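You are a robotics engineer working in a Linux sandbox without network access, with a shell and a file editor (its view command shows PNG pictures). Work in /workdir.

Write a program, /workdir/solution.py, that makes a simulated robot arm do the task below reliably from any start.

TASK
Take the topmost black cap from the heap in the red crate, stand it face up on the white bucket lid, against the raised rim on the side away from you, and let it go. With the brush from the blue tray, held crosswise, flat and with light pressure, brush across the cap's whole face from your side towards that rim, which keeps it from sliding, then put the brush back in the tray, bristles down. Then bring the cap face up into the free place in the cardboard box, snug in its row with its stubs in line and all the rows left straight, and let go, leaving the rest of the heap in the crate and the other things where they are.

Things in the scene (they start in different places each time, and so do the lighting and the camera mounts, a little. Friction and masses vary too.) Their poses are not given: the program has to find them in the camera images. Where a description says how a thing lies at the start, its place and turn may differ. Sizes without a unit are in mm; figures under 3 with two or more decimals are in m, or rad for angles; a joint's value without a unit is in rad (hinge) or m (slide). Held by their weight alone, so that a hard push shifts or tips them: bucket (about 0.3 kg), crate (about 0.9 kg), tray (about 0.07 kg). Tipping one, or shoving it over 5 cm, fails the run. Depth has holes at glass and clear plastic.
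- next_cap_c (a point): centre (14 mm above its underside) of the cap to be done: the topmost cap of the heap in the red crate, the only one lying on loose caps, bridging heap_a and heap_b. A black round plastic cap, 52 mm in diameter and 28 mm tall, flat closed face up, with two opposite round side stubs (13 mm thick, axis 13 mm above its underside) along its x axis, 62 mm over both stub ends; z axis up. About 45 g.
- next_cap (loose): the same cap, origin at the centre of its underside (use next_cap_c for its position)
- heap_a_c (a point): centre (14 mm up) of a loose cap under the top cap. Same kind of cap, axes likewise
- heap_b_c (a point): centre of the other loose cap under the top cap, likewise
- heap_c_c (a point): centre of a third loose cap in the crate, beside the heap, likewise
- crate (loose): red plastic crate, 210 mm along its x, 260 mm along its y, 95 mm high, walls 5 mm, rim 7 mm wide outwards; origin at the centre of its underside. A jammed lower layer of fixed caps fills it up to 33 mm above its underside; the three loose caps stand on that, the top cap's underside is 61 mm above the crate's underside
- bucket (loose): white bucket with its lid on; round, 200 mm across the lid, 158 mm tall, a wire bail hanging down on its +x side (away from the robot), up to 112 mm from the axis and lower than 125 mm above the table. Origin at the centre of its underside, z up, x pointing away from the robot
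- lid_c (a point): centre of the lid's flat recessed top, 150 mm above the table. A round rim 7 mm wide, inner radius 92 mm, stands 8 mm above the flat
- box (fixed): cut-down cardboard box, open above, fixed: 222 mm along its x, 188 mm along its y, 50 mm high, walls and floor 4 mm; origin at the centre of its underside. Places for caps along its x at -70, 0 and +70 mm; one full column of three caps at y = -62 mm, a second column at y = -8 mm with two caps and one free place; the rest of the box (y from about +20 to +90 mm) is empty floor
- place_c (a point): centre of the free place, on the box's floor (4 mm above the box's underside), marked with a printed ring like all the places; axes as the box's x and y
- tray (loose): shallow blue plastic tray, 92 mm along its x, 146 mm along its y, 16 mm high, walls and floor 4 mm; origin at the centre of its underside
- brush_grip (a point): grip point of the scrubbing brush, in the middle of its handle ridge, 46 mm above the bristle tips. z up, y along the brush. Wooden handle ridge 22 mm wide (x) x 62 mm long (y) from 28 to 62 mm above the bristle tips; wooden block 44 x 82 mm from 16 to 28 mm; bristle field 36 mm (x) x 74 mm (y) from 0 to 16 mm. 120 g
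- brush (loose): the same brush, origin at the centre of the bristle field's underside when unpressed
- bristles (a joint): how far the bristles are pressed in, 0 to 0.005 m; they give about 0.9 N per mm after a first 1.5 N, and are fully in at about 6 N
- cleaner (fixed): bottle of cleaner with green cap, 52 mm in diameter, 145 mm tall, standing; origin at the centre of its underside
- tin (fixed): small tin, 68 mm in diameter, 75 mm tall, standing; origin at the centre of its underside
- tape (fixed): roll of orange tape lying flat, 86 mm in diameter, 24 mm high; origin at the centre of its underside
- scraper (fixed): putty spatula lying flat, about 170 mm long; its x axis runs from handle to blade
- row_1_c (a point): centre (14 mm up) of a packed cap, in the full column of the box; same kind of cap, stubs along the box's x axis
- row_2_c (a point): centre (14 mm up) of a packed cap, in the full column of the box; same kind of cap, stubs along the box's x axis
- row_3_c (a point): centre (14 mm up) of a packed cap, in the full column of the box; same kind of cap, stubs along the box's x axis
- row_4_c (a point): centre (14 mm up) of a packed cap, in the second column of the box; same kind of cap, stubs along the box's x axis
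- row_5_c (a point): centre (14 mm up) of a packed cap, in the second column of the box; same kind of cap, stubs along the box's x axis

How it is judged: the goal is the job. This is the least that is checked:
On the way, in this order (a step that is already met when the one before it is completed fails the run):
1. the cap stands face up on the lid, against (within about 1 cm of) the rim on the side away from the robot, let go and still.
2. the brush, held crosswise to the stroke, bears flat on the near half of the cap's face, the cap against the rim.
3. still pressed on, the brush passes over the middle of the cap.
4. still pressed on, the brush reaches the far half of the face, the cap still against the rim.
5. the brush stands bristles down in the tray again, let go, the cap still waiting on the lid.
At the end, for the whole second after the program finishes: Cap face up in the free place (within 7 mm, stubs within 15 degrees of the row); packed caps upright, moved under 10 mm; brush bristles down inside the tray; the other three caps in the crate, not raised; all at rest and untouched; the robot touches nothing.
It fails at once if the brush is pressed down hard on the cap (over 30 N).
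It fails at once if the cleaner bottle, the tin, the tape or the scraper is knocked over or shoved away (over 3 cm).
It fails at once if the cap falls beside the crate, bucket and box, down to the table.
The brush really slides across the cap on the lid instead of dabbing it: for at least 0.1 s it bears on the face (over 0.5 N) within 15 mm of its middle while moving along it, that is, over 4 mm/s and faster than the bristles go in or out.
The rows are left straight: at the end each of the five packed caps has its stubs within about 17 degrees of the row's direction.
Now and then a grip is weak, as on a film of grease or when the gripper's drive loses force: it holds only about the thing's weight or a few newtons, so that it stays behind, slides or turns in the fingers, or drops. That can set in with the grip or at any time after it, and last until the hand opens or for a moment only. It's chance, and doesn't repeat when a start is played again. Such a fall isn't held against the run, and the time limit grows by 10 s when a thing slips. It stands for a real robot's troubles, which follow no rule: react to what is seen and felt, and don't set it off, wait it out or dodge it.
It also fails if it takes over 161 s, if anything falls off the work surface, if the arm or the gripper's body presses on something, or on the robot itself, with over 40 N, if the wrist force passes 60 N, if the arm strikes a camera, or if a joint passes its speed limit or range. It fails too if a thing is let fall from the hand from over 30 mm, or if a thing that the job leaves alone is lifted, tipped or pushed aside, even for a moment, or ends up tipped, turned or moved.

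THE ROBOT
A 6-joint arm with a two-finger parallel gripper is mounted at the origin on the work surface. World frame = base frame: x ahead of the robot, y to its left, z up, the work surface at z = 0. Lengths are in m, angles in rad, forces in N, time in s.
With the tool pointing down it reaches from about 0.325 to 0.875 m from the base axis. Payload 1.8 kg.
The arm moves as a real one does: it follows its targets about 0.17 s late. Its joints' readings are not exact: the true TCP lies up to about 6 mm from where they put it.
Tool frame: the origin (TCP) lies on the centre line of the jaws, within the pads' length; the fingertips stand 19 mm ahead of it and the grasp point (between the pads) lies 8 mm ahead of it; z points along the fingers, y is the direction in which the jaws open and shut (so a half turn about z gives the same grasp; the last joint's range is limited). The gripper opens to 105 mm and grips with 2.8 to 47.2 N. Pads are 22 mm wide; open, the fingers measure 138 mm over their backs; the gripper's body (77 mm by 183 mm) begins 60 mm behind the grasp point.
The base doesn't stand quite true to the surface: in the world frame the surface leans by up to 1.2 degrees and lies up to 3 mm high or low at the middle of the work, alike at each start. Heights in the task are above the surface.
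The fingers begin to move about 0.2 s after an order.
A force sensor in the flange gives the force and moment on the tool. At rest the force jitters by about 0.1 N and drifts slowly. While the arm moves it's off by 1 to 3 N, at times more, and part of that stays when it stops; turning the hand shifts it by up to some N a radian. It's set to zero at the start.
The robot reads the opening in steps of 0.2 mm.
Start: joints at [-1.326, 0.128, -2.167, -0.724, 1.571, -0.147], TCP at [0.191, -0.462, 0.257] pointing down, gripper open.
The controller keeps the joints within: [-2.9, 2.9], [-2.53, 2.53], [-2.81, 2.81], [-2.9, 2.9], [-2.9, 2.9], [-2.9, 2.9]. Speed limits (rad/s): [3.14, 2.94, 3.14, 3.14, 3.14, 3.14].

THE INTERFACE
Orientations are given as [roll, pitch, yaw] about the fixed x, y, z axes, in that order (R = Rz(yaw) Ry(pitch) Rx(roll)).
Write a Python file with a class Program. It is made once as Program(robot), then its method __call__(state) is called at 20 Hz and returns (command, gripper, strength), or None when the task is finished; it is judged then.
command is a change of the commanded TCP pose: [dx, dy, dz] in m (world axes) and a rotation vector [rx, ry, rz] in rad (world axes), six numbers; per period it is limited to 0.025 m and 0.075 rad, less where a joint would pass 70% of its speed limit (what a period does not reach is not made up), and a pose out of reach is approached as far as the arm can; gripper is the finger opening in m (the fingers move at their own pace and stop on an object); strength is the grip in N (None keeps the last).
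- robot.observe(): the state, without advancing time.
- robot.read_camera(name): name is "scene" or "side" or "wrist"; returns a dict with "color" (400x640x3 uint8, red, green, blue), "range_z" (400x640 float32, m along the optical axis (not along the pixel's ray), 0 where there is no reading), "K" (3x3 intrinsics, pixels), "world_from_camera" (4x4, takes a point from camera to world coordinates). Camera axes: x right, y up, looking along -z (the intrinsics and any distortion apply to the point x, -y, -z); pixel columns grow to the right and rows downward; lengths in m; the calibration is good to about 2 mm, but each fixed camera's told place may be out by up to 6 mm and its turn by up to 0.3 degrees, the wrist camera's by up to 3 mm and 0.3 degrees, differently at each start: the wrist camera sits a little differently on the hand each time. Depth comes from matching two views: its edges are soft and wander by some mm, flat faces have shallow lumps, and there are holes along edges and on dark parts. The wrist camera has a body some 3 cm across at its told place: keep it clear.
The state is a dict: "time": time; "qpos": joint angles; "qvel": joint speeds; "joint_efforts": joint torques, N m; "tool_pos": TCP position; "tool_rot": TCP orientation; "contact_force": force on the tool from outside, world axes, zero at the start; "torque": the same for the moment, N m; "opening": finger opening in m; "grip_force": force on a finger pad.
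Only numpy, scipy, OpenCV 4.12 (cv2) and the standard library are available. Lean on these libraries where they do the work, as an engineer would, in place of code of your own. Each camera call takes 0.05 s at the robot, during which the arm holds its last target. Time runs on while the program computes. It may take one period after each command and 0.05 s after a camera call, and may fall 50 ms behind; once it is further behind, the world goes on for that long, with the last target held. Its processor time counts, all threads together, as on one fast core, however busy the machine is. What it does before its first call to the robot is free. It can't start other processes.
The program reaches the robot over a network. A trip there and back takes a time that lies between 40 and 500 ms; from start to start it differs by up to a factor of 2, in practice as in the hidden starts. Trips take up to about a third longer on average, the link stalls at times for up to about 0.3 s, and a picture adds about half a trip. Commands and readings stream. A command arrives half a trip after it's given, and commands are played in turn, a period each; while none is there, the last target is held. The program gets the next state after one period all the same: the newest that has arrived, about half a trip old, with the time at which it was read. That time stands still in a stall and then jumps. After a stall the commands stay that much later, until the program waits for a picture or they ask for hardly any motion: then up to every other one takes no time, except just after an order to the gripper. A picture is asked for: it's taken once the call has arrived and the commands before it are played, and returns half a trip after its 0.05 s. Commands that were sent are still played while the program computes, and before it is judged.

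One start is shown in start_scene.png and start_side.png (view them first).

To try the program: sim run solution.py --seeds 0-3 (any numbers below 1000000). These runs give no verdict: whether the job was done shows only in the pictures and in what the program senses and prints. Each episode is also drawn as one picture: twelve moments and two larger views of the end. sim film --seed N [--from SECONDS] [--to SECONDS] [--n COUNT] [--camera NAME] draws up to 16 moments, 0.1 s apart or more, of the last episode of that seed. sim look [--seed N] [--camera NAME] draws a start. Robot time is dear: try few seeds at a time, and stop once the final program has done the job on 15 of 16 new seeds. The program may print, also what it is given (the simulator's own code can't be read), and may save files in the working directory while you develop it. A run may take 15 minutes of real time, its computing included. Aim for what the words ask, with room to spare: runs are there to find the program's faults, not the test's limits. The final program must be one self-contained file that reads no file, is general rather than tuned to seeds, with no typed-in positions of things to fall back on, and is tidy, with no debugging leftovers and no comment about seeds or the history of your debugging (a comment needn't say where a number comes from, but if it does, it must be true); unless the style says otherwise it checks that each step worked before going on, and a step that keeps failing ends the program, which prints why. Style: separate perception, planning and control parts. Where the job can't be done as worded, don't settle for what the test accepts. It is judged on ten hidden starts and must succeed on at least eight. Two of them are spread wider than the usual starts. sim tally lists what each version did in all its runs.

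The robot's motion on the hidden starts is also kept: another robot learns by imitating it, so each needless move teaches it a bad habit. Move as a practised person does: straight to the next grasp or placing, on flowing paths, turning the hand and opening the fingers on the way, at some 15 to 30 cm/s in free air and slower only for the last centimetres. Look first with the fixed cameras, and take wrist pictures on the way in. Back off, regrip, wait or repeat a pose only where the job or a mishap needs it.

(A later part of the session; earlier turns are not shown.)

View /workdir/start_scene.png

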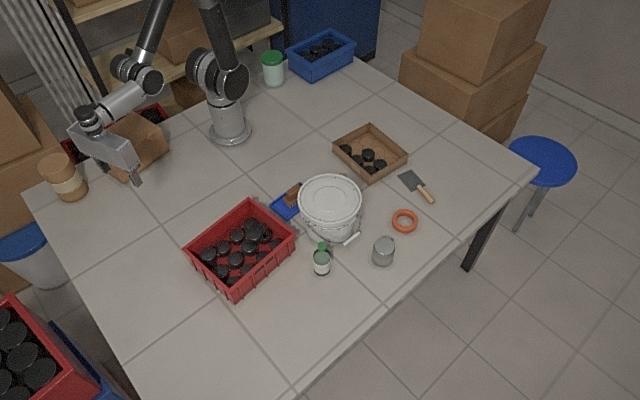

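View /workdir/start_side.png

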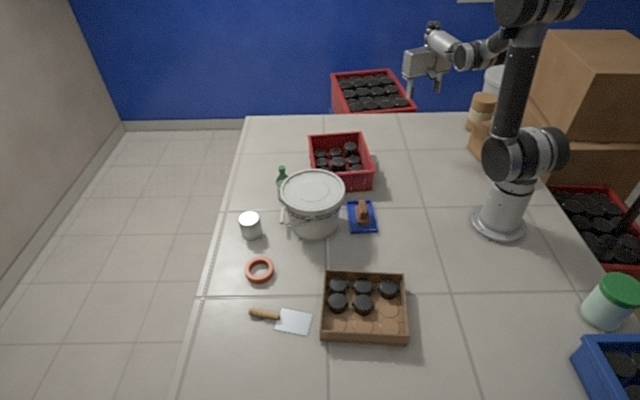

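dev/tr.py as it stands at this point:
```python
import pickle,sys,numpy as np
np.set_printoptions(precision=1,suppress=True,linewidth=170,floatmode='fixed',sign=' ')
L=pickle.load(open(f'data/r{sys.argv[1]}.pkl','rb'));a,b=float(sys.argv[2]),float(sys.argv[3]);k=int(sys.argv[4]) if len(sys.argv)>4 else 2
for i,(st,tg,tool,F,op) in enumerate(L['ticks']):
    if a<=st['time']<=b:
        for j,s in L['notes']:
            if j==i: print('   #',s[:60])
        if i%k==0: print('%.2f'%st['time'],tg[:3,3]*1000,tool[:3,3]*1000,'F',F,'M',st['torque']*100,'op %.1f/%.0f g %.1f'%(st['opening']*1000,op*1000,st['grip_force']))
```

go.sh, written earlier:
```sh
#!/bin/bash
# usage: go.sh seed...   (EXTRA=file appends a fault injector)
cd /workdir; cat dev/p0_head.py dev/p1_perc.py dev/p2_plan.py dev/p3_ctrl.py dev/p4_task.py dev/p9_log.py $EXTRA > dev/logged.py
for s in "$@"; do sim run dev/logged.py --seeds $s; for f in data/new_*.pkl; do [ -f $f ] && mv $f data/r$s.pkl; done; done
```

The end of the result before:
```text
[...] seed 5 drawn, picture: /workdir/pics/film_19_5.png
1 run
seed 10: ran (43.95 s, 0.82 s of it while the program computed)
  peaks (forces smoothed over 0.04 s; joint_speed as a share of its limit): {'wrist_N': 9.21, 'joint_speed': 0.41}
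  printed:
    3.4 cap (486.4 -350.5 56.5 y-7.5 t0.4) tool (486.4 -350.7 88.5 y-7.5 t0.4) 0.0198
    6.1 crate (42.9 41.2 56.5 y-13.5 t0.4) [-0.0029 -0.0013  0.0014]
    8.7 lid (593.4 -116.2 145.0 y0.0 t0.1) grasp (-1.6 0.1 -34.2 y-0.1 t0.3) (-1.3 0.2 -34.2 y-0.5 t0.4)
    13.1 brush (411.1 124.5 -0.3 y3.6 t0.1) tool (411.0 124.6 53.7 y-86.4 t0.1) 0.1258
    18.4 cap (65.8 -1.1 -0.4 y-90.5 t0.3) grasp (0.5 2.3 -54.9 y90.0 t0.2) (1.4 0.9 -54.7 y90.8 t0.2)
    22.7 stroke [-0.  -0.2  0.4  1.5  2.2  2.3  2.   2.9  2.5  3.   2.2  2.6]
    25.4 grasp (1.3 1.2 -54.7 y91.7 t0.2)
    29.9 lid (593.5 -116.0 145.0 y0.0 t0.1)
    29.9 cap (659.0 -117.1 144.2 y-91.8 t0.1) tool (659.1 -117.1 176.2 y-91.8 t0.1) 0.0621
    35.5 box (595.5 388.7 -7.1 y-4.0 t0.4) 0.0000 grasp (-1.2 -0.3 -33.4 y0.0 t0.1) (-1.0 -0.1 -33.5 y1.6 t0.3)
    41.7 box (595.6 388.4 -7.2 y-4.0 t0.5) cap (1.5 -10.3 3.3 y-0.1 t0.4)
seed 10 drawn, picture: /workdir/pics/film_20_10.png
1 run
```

```bash
cd /workdir; python3 dev/tr.py 4 6.3 7.9 1 | cut -c1-130; echo; python3 dev/tr.py 2 6.1 7.8 1| cut -c1-130; echo; python3 dev/tr.py 5 32.6 34.3 1| cut -c1-130; python3 - <<'E'
import pickle,cv2,numpy as np
ims=[]
for s in (4,2,5):
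    L=pickle.load(open(f'/workdir/data/r{s}.pkl','rb'));ims.append(np.hstack([p['color'][...,::-1] for p in L['pics'][-5:-2]]))
cv2.imwrite('/workdir/pics/a.png',np.vstack(ims))
E
```

View /workdir/pics/a.png

```text
6.31 [ 510.1 -250.1   88.2] [ 513.1 -252.3  100.7] F [ 4.2 -1.9 -0.5] M [ -2.6 -14.0   4.1] op 72.0/0 g 0.0
6.36 [ 510.1 -250.1   88.2] [ 512.5 -251.8   96.8] F [ 3.7 -1.6 -0.2] M [ -2.0 -12.8   4.2] op 72.0/0 g 0.0
6.42 [ 510.1 -250.1   88.2] [ 511.8 -251.4   93.0] F [ 4.2 -1.3 -0.7] M [ -2.5 -13.0   5.8] op 72.0/0 g 0.0
6.47 [ 510.1 -250.1   88.2] [ 511.5 -251.1   91.3] F [ 4.0 -1.6 -0.6] M [ -1.3 -12.7   5.1] op 72.0/0 g 0.0
6.51 [ 510.1 -250.1   88.2] [ 511.3 -251.0   90.6] F [ 4.6 -1.3 -0.3] M [ -2.4 -13.0   4.8] op 72.0/0 g 0.0
6.56 [ 510.1 -250.1   88.2] [ 511.2 -250.9   90.2] F [ 4.4 -1.2  0.3] M [ -1.8 -12.6   5.1] op 72.0/0 g 0.0
6.65 [ 510.1 -250.1   88.2] [ 511.1 -250.9   90.2] F [ 4.5 -1.4  0.6] M [ -2.4 -14.2   4.2] op 64.3/0 g 0.0
6.67 [ 510.1 -250.1   88.2] [ 511.1 -250.8   90.2] F [ 4.4 -1.6  0.4] M [ -2.0 -13.6   4.2] op 60.1/0 g 0.0
   # 6.7 crate (-11.6 63.6 56.2 y-0.8 t0.5) [-0.0005  0.0006  0.0
6.72 [ 510.1 -250.1   88.9] [ 511.0 -250.8   90.1] F [ 4.6 -2.4  0.4] M [-22.5 -14.2   5.0] op 51.7/0 g 15.2
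6.79 [ 510.1 -250.1   90.9] [ 510.9 -250.8   90.2] F [ 4.5 -1.7  0.8] M [ -3.5 -14.7   4.6] op 51.5/0 g 18.0
6.85 [ 510.1 -250.1   94.2] [ 510.9 -250.8   90.1] F [ 4.6 -1.4  1.1] M [ -2.4 -16.5   6.2] op 51.5/0 g 18.0
6.90 [ 510.1 -250.1   98.8] [ 510.9 -250.8   90.1] F [ 5.1 -1.5  1.3] M [ -3.1 -17.7   3.9] op 51.5/0 g 18.0
6.94 [ 510.1 -250.1  104.1] [ 510.8 -250.7   90.1] F [ 4.6 -1.4  1.1] M [ -5.4 -16.1   5.1] op 51.9/0 g 5.7
6.99 [ 510.1 -250.1  110.6] [ 510.7 -250.7   90.0] F [ 4.8 -1.6  0.4] M [ -3.6 -16.4   6.3] op 51.9/0 g 1.7
7.05 [ 510.1 -250.1  118.5] [ 510.7 -250.6   90.0] F [ 4.6 -1.4  0.6] M [ -2.7 -14.7   3.9] op 51.9/0 g 1.4
7.10 [ 510.1 -250.1  127.7] [ 510.6 -250.6   89.8] F [ 4.4 -1.9  0.6] M [ -3.8 -12.6   6.3] op 51.9/0 g 1.3
7.14 [ 510.1 -250.1  138.2] [ 510.5 -250.5   89.5] F [ 4.8 -1.5  0.3] M [ -5.6 -16.1   4.3] op 51.9/0 g 1.3
7.19 [ 510.1 -250.0  150.1] [ 510.4 -250.5   89.2] F [ 4.6 -1.7  0.5] M [ -3.4 -15.0   4.6] op 51.9/0 g 1.3
7.23 [ 510.5 -249.4  162.6] [ 510.4 -250.4   89.0] F [ 4.9 -1.4  0.3] M [ -4.1 -15.0   5.1] op 51.9/0 g 1.3
7.28 [ 511.3 -248.2  173.8] [ 510.4 -250.4   88.9] F [ 4.9 -1.6  0.1] M [ -4.5 -16.6   5.2] op 51.9/0 g 1.3
7.33 [ 512.4 -246.4  183.6] [ 510.4 -250.4   88.9] F [ 4.9 -1.6  0.5] M [ -2.6 -14.8   5.1] op 51.9/0 g 1.3
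7.38 [ 513.9 -244.1  192.0] [ 510.3 -250.4   88.9] F [ 4.6 -1.5  0.1] M [ -3.3 -16.5   4.8] op 51.9/0 g 1.3
7.45 [ 515.6 -241.3  199.4] [ 510.4 -250.4   88.9] F [ 4.5 -1.7  0.4] M [ -4.5 -14.1   6.0] op 51.9/0 g 1.3
7.49 [ 517.7 -238.0  205.7] [ 510.3 -250.4   89.0] F [ 4.8 -1.5 -0.2] M [ -4.3 -15.1   5.0] op 51.9/0 g 1.3
7.54 [ 520.2 -234.1  211.1] [ 509.6 -250.0   89.4] F [ 4.8 -1.5 -0.7] M [ -2.0 -13.9   5.1] op 51.9/0 g 1.3
7.58 [ 523.0 -229.7  215.6] [ 509.0 -249.6   91.1] F [ 4.1 -1.4 -1.3] M [ -3.9 -14.8   5.0] op 51.9/0 g 1.3
7.63 [ 526.2 -224.5  219.3] [ 508.6 -249.3   95.3] F [ 4.2 -1.1 -1.1] M [ -2.7 -14.6   5.6] op 51.9/0 g 1.3
7.69 [ 529.9 -218.6  221.9] [ 508.3 -249.2  102.5] F [ 5.0 -1.3  0.1] M [ -4.7 -15.4   5.2] op 51.5/0 g 1.1
   # 7.7 FAILED the hand lost its grip (507.8 -249.0 109.6 y5.2 t
7.74 [ 529.9 -218.6  221.9] [ 507.8 -249.0  109.6] F [ 4.9 -1.8 -0.2] M [ -2.0 -16.1   3.5] op 34.4/0 g 0.0
7.78 [ 529.9 -218.6  221.9] [ 507.2 -248.7  114.6] F [ 4.6 -2.3 -0.5] M [ -2.4 -13.7   4.9] op 21.7/0 g 0.0
7.83 [ 529.9 -218.6  221.9] [ 506.3 -248.2  122.4] F [ 4.7 -1.6 -0.8] M [  0.1 -12.9   4.8] op 7.6/0 g 0.0
7.90 [ 529.9 -218.6  221.9] [ 505.8 -248.0  135.6] F [ 5.1 -0.3 -0.6] M [ -0.2 -13.4   4.8] op 1.6/0 g 0.0

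6.10 [ 473.5 -338.4   91.1] [ 478.6 -337.3  104.8] F [-0.7  2.6 -0.4] M [ 0.8 -1.0  0.0] op 72.0/0 g 0.0
6.12 [ 473.5 -338.4   91.1] [ 478.2 -337.3  103.2] F [-0.9  2.3 -0.3] M [ 2.7 -0.4 -0.6] op 72.0/0 g 0.0
6.17 [ 473.5 -338.4   91.1] [ 477.2 -337.4   99.2] F [-0.6  2.3  0.0] M [ 0.9  0.4  0.1] op 72.0/0 g 0.0
6.22 [ 473.5 -338.4   91.1] [ 476.3 -337.7   95.9] F [-0.6  2.4  0.0] M [ 0.6 -0.3  0.2] op 72.0/0 g 0.0
6.28 [ 473.5 -338.4   91.1] [ 475.6 -338.0   94.1] F [-0.5  1.8 -0.4] M [ 0.1 -0.8 -1.0] op 72.0/0 g 0.0
6.37 [ 473.5 -338.4   91.1] [ 474.9 -338.6   93.0] F [-0.4  2.4  0.0] M [ 1.7  0.6 -1.0] op 72.0/0 g 0.0
6.41 [ 473.5 -338.4   91.1] [ 474.7 -338.8   93.0] F [-0.6  1.9 -0.2] M [ 0.6 -0.6  0.1] op 68.9/0 g 0.0
6.46 [ 473.5 -338.4   91.1] [ 474.5 -339.1   93.1] F [-0.8  2.3  0.2] M [-0.1 -0.9 -1.0] op 61.5/0 g 0.0
   # 6.5 crate (-23.9 47.3 59.1 y23.1 t0.7) [-0.0035  0.0008  0.0
6.52 [ 473.5 -338.4   91.9] [ 474.3 -339.2   93.0] F [-1.1  1.7  0.2] M [-11.0  -2.6  -0.6] op 51.7/0 g 15.4
6.57 [ 473.5 -338.4   93.8] [ 474.2 -339.3   93.0] F [-0.7  2.5  0.4] M [ 5.3 -2.7 -2.5] op 51.5/0 g 18.0
6.62 [ 473.5 -338.4   97.2] [ 474.2 -339.3   93.0] F [-0.6  2.2  0.7] M [ 4.4 -3.6  0.0] op 51.5/0 g 18.0
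6.66 [ 473.5 -338.4  101.9] [ 474.1 -339.3   93.0] F [-0.5  2.2  1.1] M [ 4.3 -4.9 -0.0] op 51.5/0 g 18.0
6.70 [ 473.5 -338.4  107.2] [ 474.1 -339.3   93.0] F [-0.2  2.2  1.1] M [ 3.1 -6.2 -0.5] op 51.5/0 g 18.0
6.76 [ 473.5 -338.4  113.8] [ 474.1 -339.3   93.0] F [-0.2  2.2  1.0] M [ 5.9 -6.9 -1.0] op 51.5/0 g 18.0
6.81 [ 473.5 -338.4  121.8] [ 474.1 -339.3   93.0] F [-0.1  1.9  1.6] M [ 3.1 -7.8 -0.9] op 51.5/0 g 18.0
6.84 [ 473.5 -338.4  131.2] [ 474.0 -339.3   93.0] F [-0.3  2.5  1.7] M [ 1.7 -9.6 -0.7] op 51.5/0 g 18.0
6.89 [ 473.5 -338.4  141.9] [ 474.1 -339.3   93.0] F [ 0.3  2.2  2.0] M [ 2.2 -9.5  0.5] op 51.5/0 g 18.0
6.95 [ 473.6 -338.1  153.9] [ 474.1 -339.3   93.0] F [-0.2  2.5  2.9] M [ 7.1 -6.7  0.3] op 51.5/0 g 18.0
7.00 [ 473.9 -337.0  166.2] [ 474.1 -339.4   93.0] F [-1.7  3.4  7.1] M [22.5 23.0 -0.4] op 51.5/0 g 18.0
7.06 [ 474.5 -335.1  177.0] [ 474.2 -339.4   92.9] F [-1.7  3.4  8.2] M [ 24.8  26.8   0.2] op 51.5/0 g 18.0
7.11 [ 475.2 -332.5  186.4] [ 474.0 -339.3   92.6] F [-0.9  2.5 -0.5] M [ 4.5  1.2 -0.8] op 51.7/0 g 7.5
7.16 [ 476.1 -329.2  194.5] [ 473.8 -339.1   92.3] F [-0.9  2.2  0.1] M [ 0.3 -0.7  0.1] op 51.9/0 g 3.0
7.21 [ 477.3 -325.2  201.6] [ 473.8 -339.1   92.3] F [-0.6  2.1  0.6] M [-0.5 -1.9 -0.4] op 51.9/0 g 2.7
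7.27 [ 478.6 -320.6  207.6] [ 473.8 -339.1   92.2] F [-0.6  2.1  1.1] M [-3.3 -3.0 -0.9] op 51.9/0 g 2.6
7.30 [ 480.2 -315.2  212.8] [ 473.4 -338.7   92.0] F [-0.3  2.0  0.4] M [-2.8 -3.3  0.2] op 51.9/0 g 2.6
7.35 [ 481.9 -308.9  217.0] [ 472.5 -337.9   92.4] F [-1.1  2.8 -1.3] M [ 1.0 -0.6 -0.1] op 51.9/0 g 2.6
7.40 [ 484.0 -301.7  220.3] [ 472.0 -337.4   95.3] F [-0.9  2.3 -1.2] M [ 1.2 -2.9  0.8] op 51.9/0 g 2.6
7.41 [ 486.4 -293.4  222.6] [ 471.9 -337.4   96.0] F [-0.9  2.1 -1.1] M [-0.2 -2.5 -1.5] op 51.9/0 g 2.6
7.46 [ 489.1 -284.0  223.8] [ 471.7 -337.2  101.6] F [-0.5  2.2 -1.0] M [-0.5 -1.4 -2.0] op 51.7/0 g 2.6
   # 7.6 FAILED the hand lost its grip (471.0 -336.6 116.1 y17.1 
7.56 [ 489.1 -284.0  223.8] [ 471.0 -336.6  116.1] F [-0.0  2.1  0.1] M [-0.2 -4.2  1.0] op 24.1/0 g 0.0
7.59 [ 489.1 -284.0  223.8] [ 470.4 -336.1  121.4] F [-0.1  1.9  0.5] M [-0.8 -1.9  2.0] op 12.5/0 g 0.0
7.64 [ 489.1 -284.0  223.8] [ 469.6 -335.4  130.3] F [-0.4  2.2 -0.6] M [ 2.5  0.5 -0.1] op 4.4/0 g 0.0
7.69 [ 489.1 -284.0  223.8] [ 469.5 -335.3  140.8] F [-0.9  2.2 -0.8] M [ 1.8 -0.3 -0.7] op 1.6/0 g 0.0
7.74 [ 489.1 -284.0  223.8] [ 469.6 -335.5  152.3] F [-0.6  2.0 -0.7] M [ 0.5 -1.4  0.2] op 0.6/0 g 0.0

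32.62 [ 644.9  140.6  174.6] [ 645.6  140.7  184.4] F [ 1.3 -0.1 -0.3] M [ 2.1 -6.1 -2.8] op 72.0/0 g 0.0
32.67 [ 644.9  140.6  174.6] [ 645.3  140.8  180.7] F [ 0.9  0.2  0.2] M [ 0.6 -5.8 -1.7] op 72.0/0 g 0.0
32.74 [ 644.9  140.6  174.6] [ 645.0  140.8  177.5] F [ 1.3  0.3 -0.5] M [ 2.2 -6.3 -2.6] op 72.0/0 g 0.0
32.78 [ 644.9  140.6  174.6] [ 645.0  140.8  176.5] F [ 1.5 -0.2 -0.6] M [-0.3 -5.2 -2.5] op 72.0/0 g 0.0
32.83 [ 644.9  140.6  174.6] [ 645.0  140.8  176.0] F [ 1.5 -0.1 -0.2] M [-0.7 -7.2 -3.1] op 72.0/0 g 0.0
32.87 [ 644.9  140.6  174.6] [ 645.1  140.9  176.0] F [ 1.5 -0.4 -0.0] M [ 0.3 -5.1 -5.0] op 71.8/0 g 0.0
32.88 [ 644.9  140.6  174.6] [ 645.1  140.9  176.1] F [ 1.3  0.1  0.0] M [ 0.7 -5.9 -3.9] op 70.6/0 g 0.0
32.93 [ 644.9  140.6  174.6] [ 645.2  140.9  176.1] F [ 1.2 -0.2  0.0] M [-1.7 -7.5 -3.2] op 64.3/0 g 0.0
33.02 [ 644.9  140.6  175.4] [ 645.1  140.9  176.1] F [ 1.4  0.0  0.4] M [ 2.4 -8.1 -2.3] op 51.7/0 g 18.0
33.09 [ 644.9  140.6  177.3] [ 645.1  140.9  176.1] F [ 1.3 -0.0  0.5] M [ 1.5 -6.0 -3.9] op 51.5/0 g 18.0
33.14 [ 644.9  140.6  180.7] [ 645.1  140.9  176.1] F [ 1.4 -0.1  0.6] M [ 1.6 -8.7 -4.4] op 51.5/0 g 18.0
33.19 [ 644.9  140.6  185.3] [ 645.1  140.9  176.1] F [ 1.5 -0.0  0.3] M [ 0.2 -9.3 -3.5] op 51.7/0 g 13.5
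33.24 [ 644.8  140.7  189.5] [ 645.1  140.9  176.1] F [ 1.4 -0.0  0.2] M [  1.2 -10.2  -2.2] op 51.9/0 g 3.1
33.30 [ 644.1  141.6  193.1] [ 645.0  140.8  176.0] F [ 2.0  0.1  0.1] M [ 0.0 -8.8 -1.7] op 51.9/0 g 2.4
33.35 [ 642.8  143.3  196.6] [ 645.0  140.8  176.0] F [ 1.4  0.4  0.1] M [ 0.2 -9.5 -1.8] op 51.9/0 g 2.3
33.40 [ 640.6  146.1  199.8] [ 645.0  140.8  176.0] F [ 1.6 -0.2  0.2] M [-0.3 -9.9 -3.0] op 51.9/0 g 2.3
33.45 [ 637.6  150.0  202.6] [ 645.0  140.8  176.0] F [ 1.5  0.2  0.1] M [ 0.9 -9.3 -4.7] op 51.9/0 g 2.3
33.48 [ 633.8  154.9  205.0] [ 644.9  140.8  175.9] F [ 1.3 -0.2  0.5] M [ 1.2 -9.0 -3.2] op 51.9/0 g 2.3
33.53 [ 629.3  160.7  206.8] [ 644.9  140.8  175.9] F [ 1.7 -0.1  0.1] M [ 0.6 -8.5 -2.5] op 51.9/0 g 2.3
33.58 [ 624.2  167.3  208.2] [ 644.9  140.8  175.9] F [ 1.6 -0.0  0.2] M [ 1.1 -8.1 -4.4] op 51.9/0 g 2.3
33.63 [ 618.4  174.8  209.1] [ 644.9  140.8  175.9] F [ 1.3 -0.2  0.2] M [ 1.0 -7.4 -3.4] op 51.9/0 g 2.3
33.68 [ 612.2  182.8  209.5] [ 644.9  140.8  175.9] F [ 1.4  0.1  0.1] M [-0.3 -6.1 -4.2] op 51.9/0 g 2.3
33.71 [ 606.0  190.9  209.6] [ 644.9  140.8  175.9] F [ 1.4 -0.1  0.1] M [ 0.5 -6.8 -2.5] op 51.9/0 g 2.3
33.73 [ 599.8  199.0  209.6] [ 644.9  140.8  175.9] F [ 1.1 -0.1  0.4] M [ 1.6 -8.6 -3.4] op 51.9/0 g 2.3
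33.78 [ 593.6  207.0  209.6] [ 644.9  140.8  175.9] F [ 1.5  0.1  0.7] M [  3.0 -12.6  -2.5] op 51.9/0 g 2.3
33.90 [ 587.3  215.1  209.6] [ 641.5  140.4  176.3] F [ 1.5 -0.1 -1.4] M [  1.2 -10.6  -1.8] op 51.9/0 g 2.3
33.94 [ 581.1  223.1  209.6] [ 640.6  140.3  178.9] F [ 1.1 -0.3 -1.0] M [ 1.2 -6.1 -1.9] op 51.9/0 g 2.3
33.94 [ 574.9  231.2  209.6] [ 640.6  140.3  178.9] F [ 1.1 -0.3 -1.0] M [ 1.2 -6.1 -1.9] op 51.9/0 g 2.3
33.94 [ 568.7  239.2  209.6] [ 640.6  140.3  178.9] F [ 1.1 -0.3 -1.0] M [ 1.2 -6.1 -1.9] op 51.9/0 g 2.3
   # 34.1 FAILED the hand lost its grip (640.5 141.5 195.9 y-88.9
34.09 [ 568.7  239.2  209.6] [ 640.5  141.5  195.9] F [ 1.2 -0.6 -0.0] M [-6.2 -6.4 -2.4] op 28.7/0 g 0.0
34.14 [ 568.7  239.2  209.6] [ 639.5  144.7  201.3] F [ 1.2 -0.7 -0.3] M [-3.8 -5.5 -4.2] op 11.3/0 g 0.0
34.19 [ 568.7  239.2  209.6] [ 638.3  149.6  206.8] F [ 1.3 -0.5  1.2] M [-2.2 -8.9 -2.3] op 4.0/0 g 0.0
34.23 [ 568.7  239.2  209.6] [ 636.9  153.5  209.8] F [ 1.5 -0.1  1.4] M [-2.0 -9.6 -4.2] op 2.0/0 g 0.0
34.27 [ 568.7  239.2  209.6] [ 632.9  159.7  212.3] F [ 1.5  0.2  0.1] M [-3.5 -6.4 -2.0] op 0.6/0 g 0.0
```

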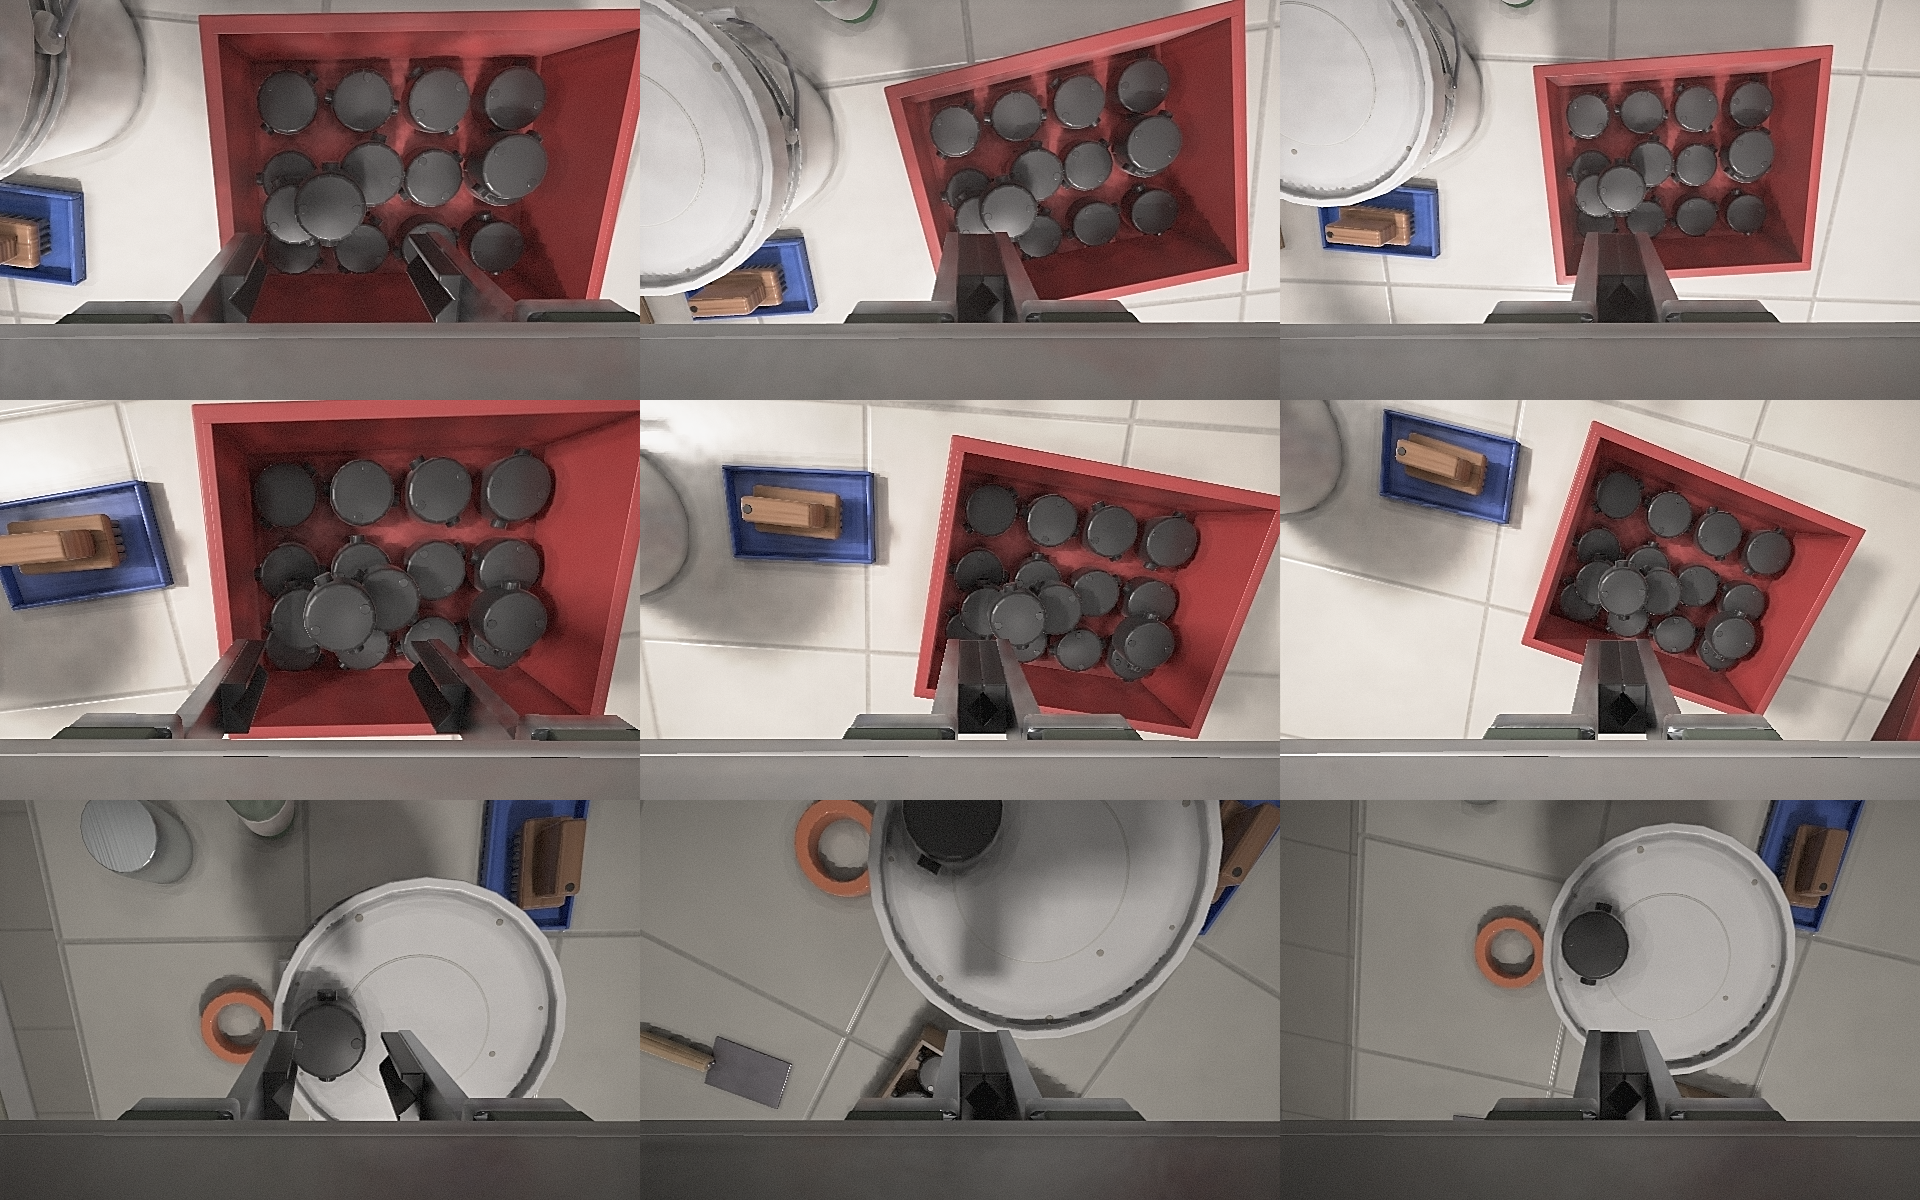

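```bash
cd /workdir; cat > dev/inj_drop.py <<'E'

_N=[0]
_step=Arm.step
def _istep(self,target):
    if self.held_width and INJ(self,target) and not _N[0]:
        _N[0]=1; self.opening=self.held_width+.012; note('INJECT',target)
    if _N[0]==1 and self.state['opening']>self.held_width+.005:
        _N[0]=2; self.opening=0.
    yield from _step(self,target)
Arm.step=_istep
E
(cat dev/inj_drop.py; echo "INJ=lambda a,t: a.held_width>.04 and t[1,3]>-.16") > dev/i1.py; EXTRA=dev/i1.py dev/go.sh 11
```

```text
seed 11: ran (15.08 s, 0.35 s of it while the program computed)
  peaks (forces smoothed over 0.04 s; joint_speed as a share of its limit): {'wrist_N': 2.78, 'joint_speed': 0.42}
  printed:
    3.0 cap (465.4 -337.0 56.9 y83.9 t0.4) tool (465.6 -337.1 88.9 y83.9 t0.4) 0.0136
    6.6 crate (-17.1 61.6 56.9 y89.9 t0.4) [-0.0034  0.0011  0.0009]
    8.5 INJECT (578.5 -155.6 224.0 y12.6 t0.2)
    9.9 FAILED the hand lost its grip (651.3 -32.8 225.1 y-35.4 t0.1)
seed 11 drawn, picture: /workdir/pics/film_21_11.png
1 run
```

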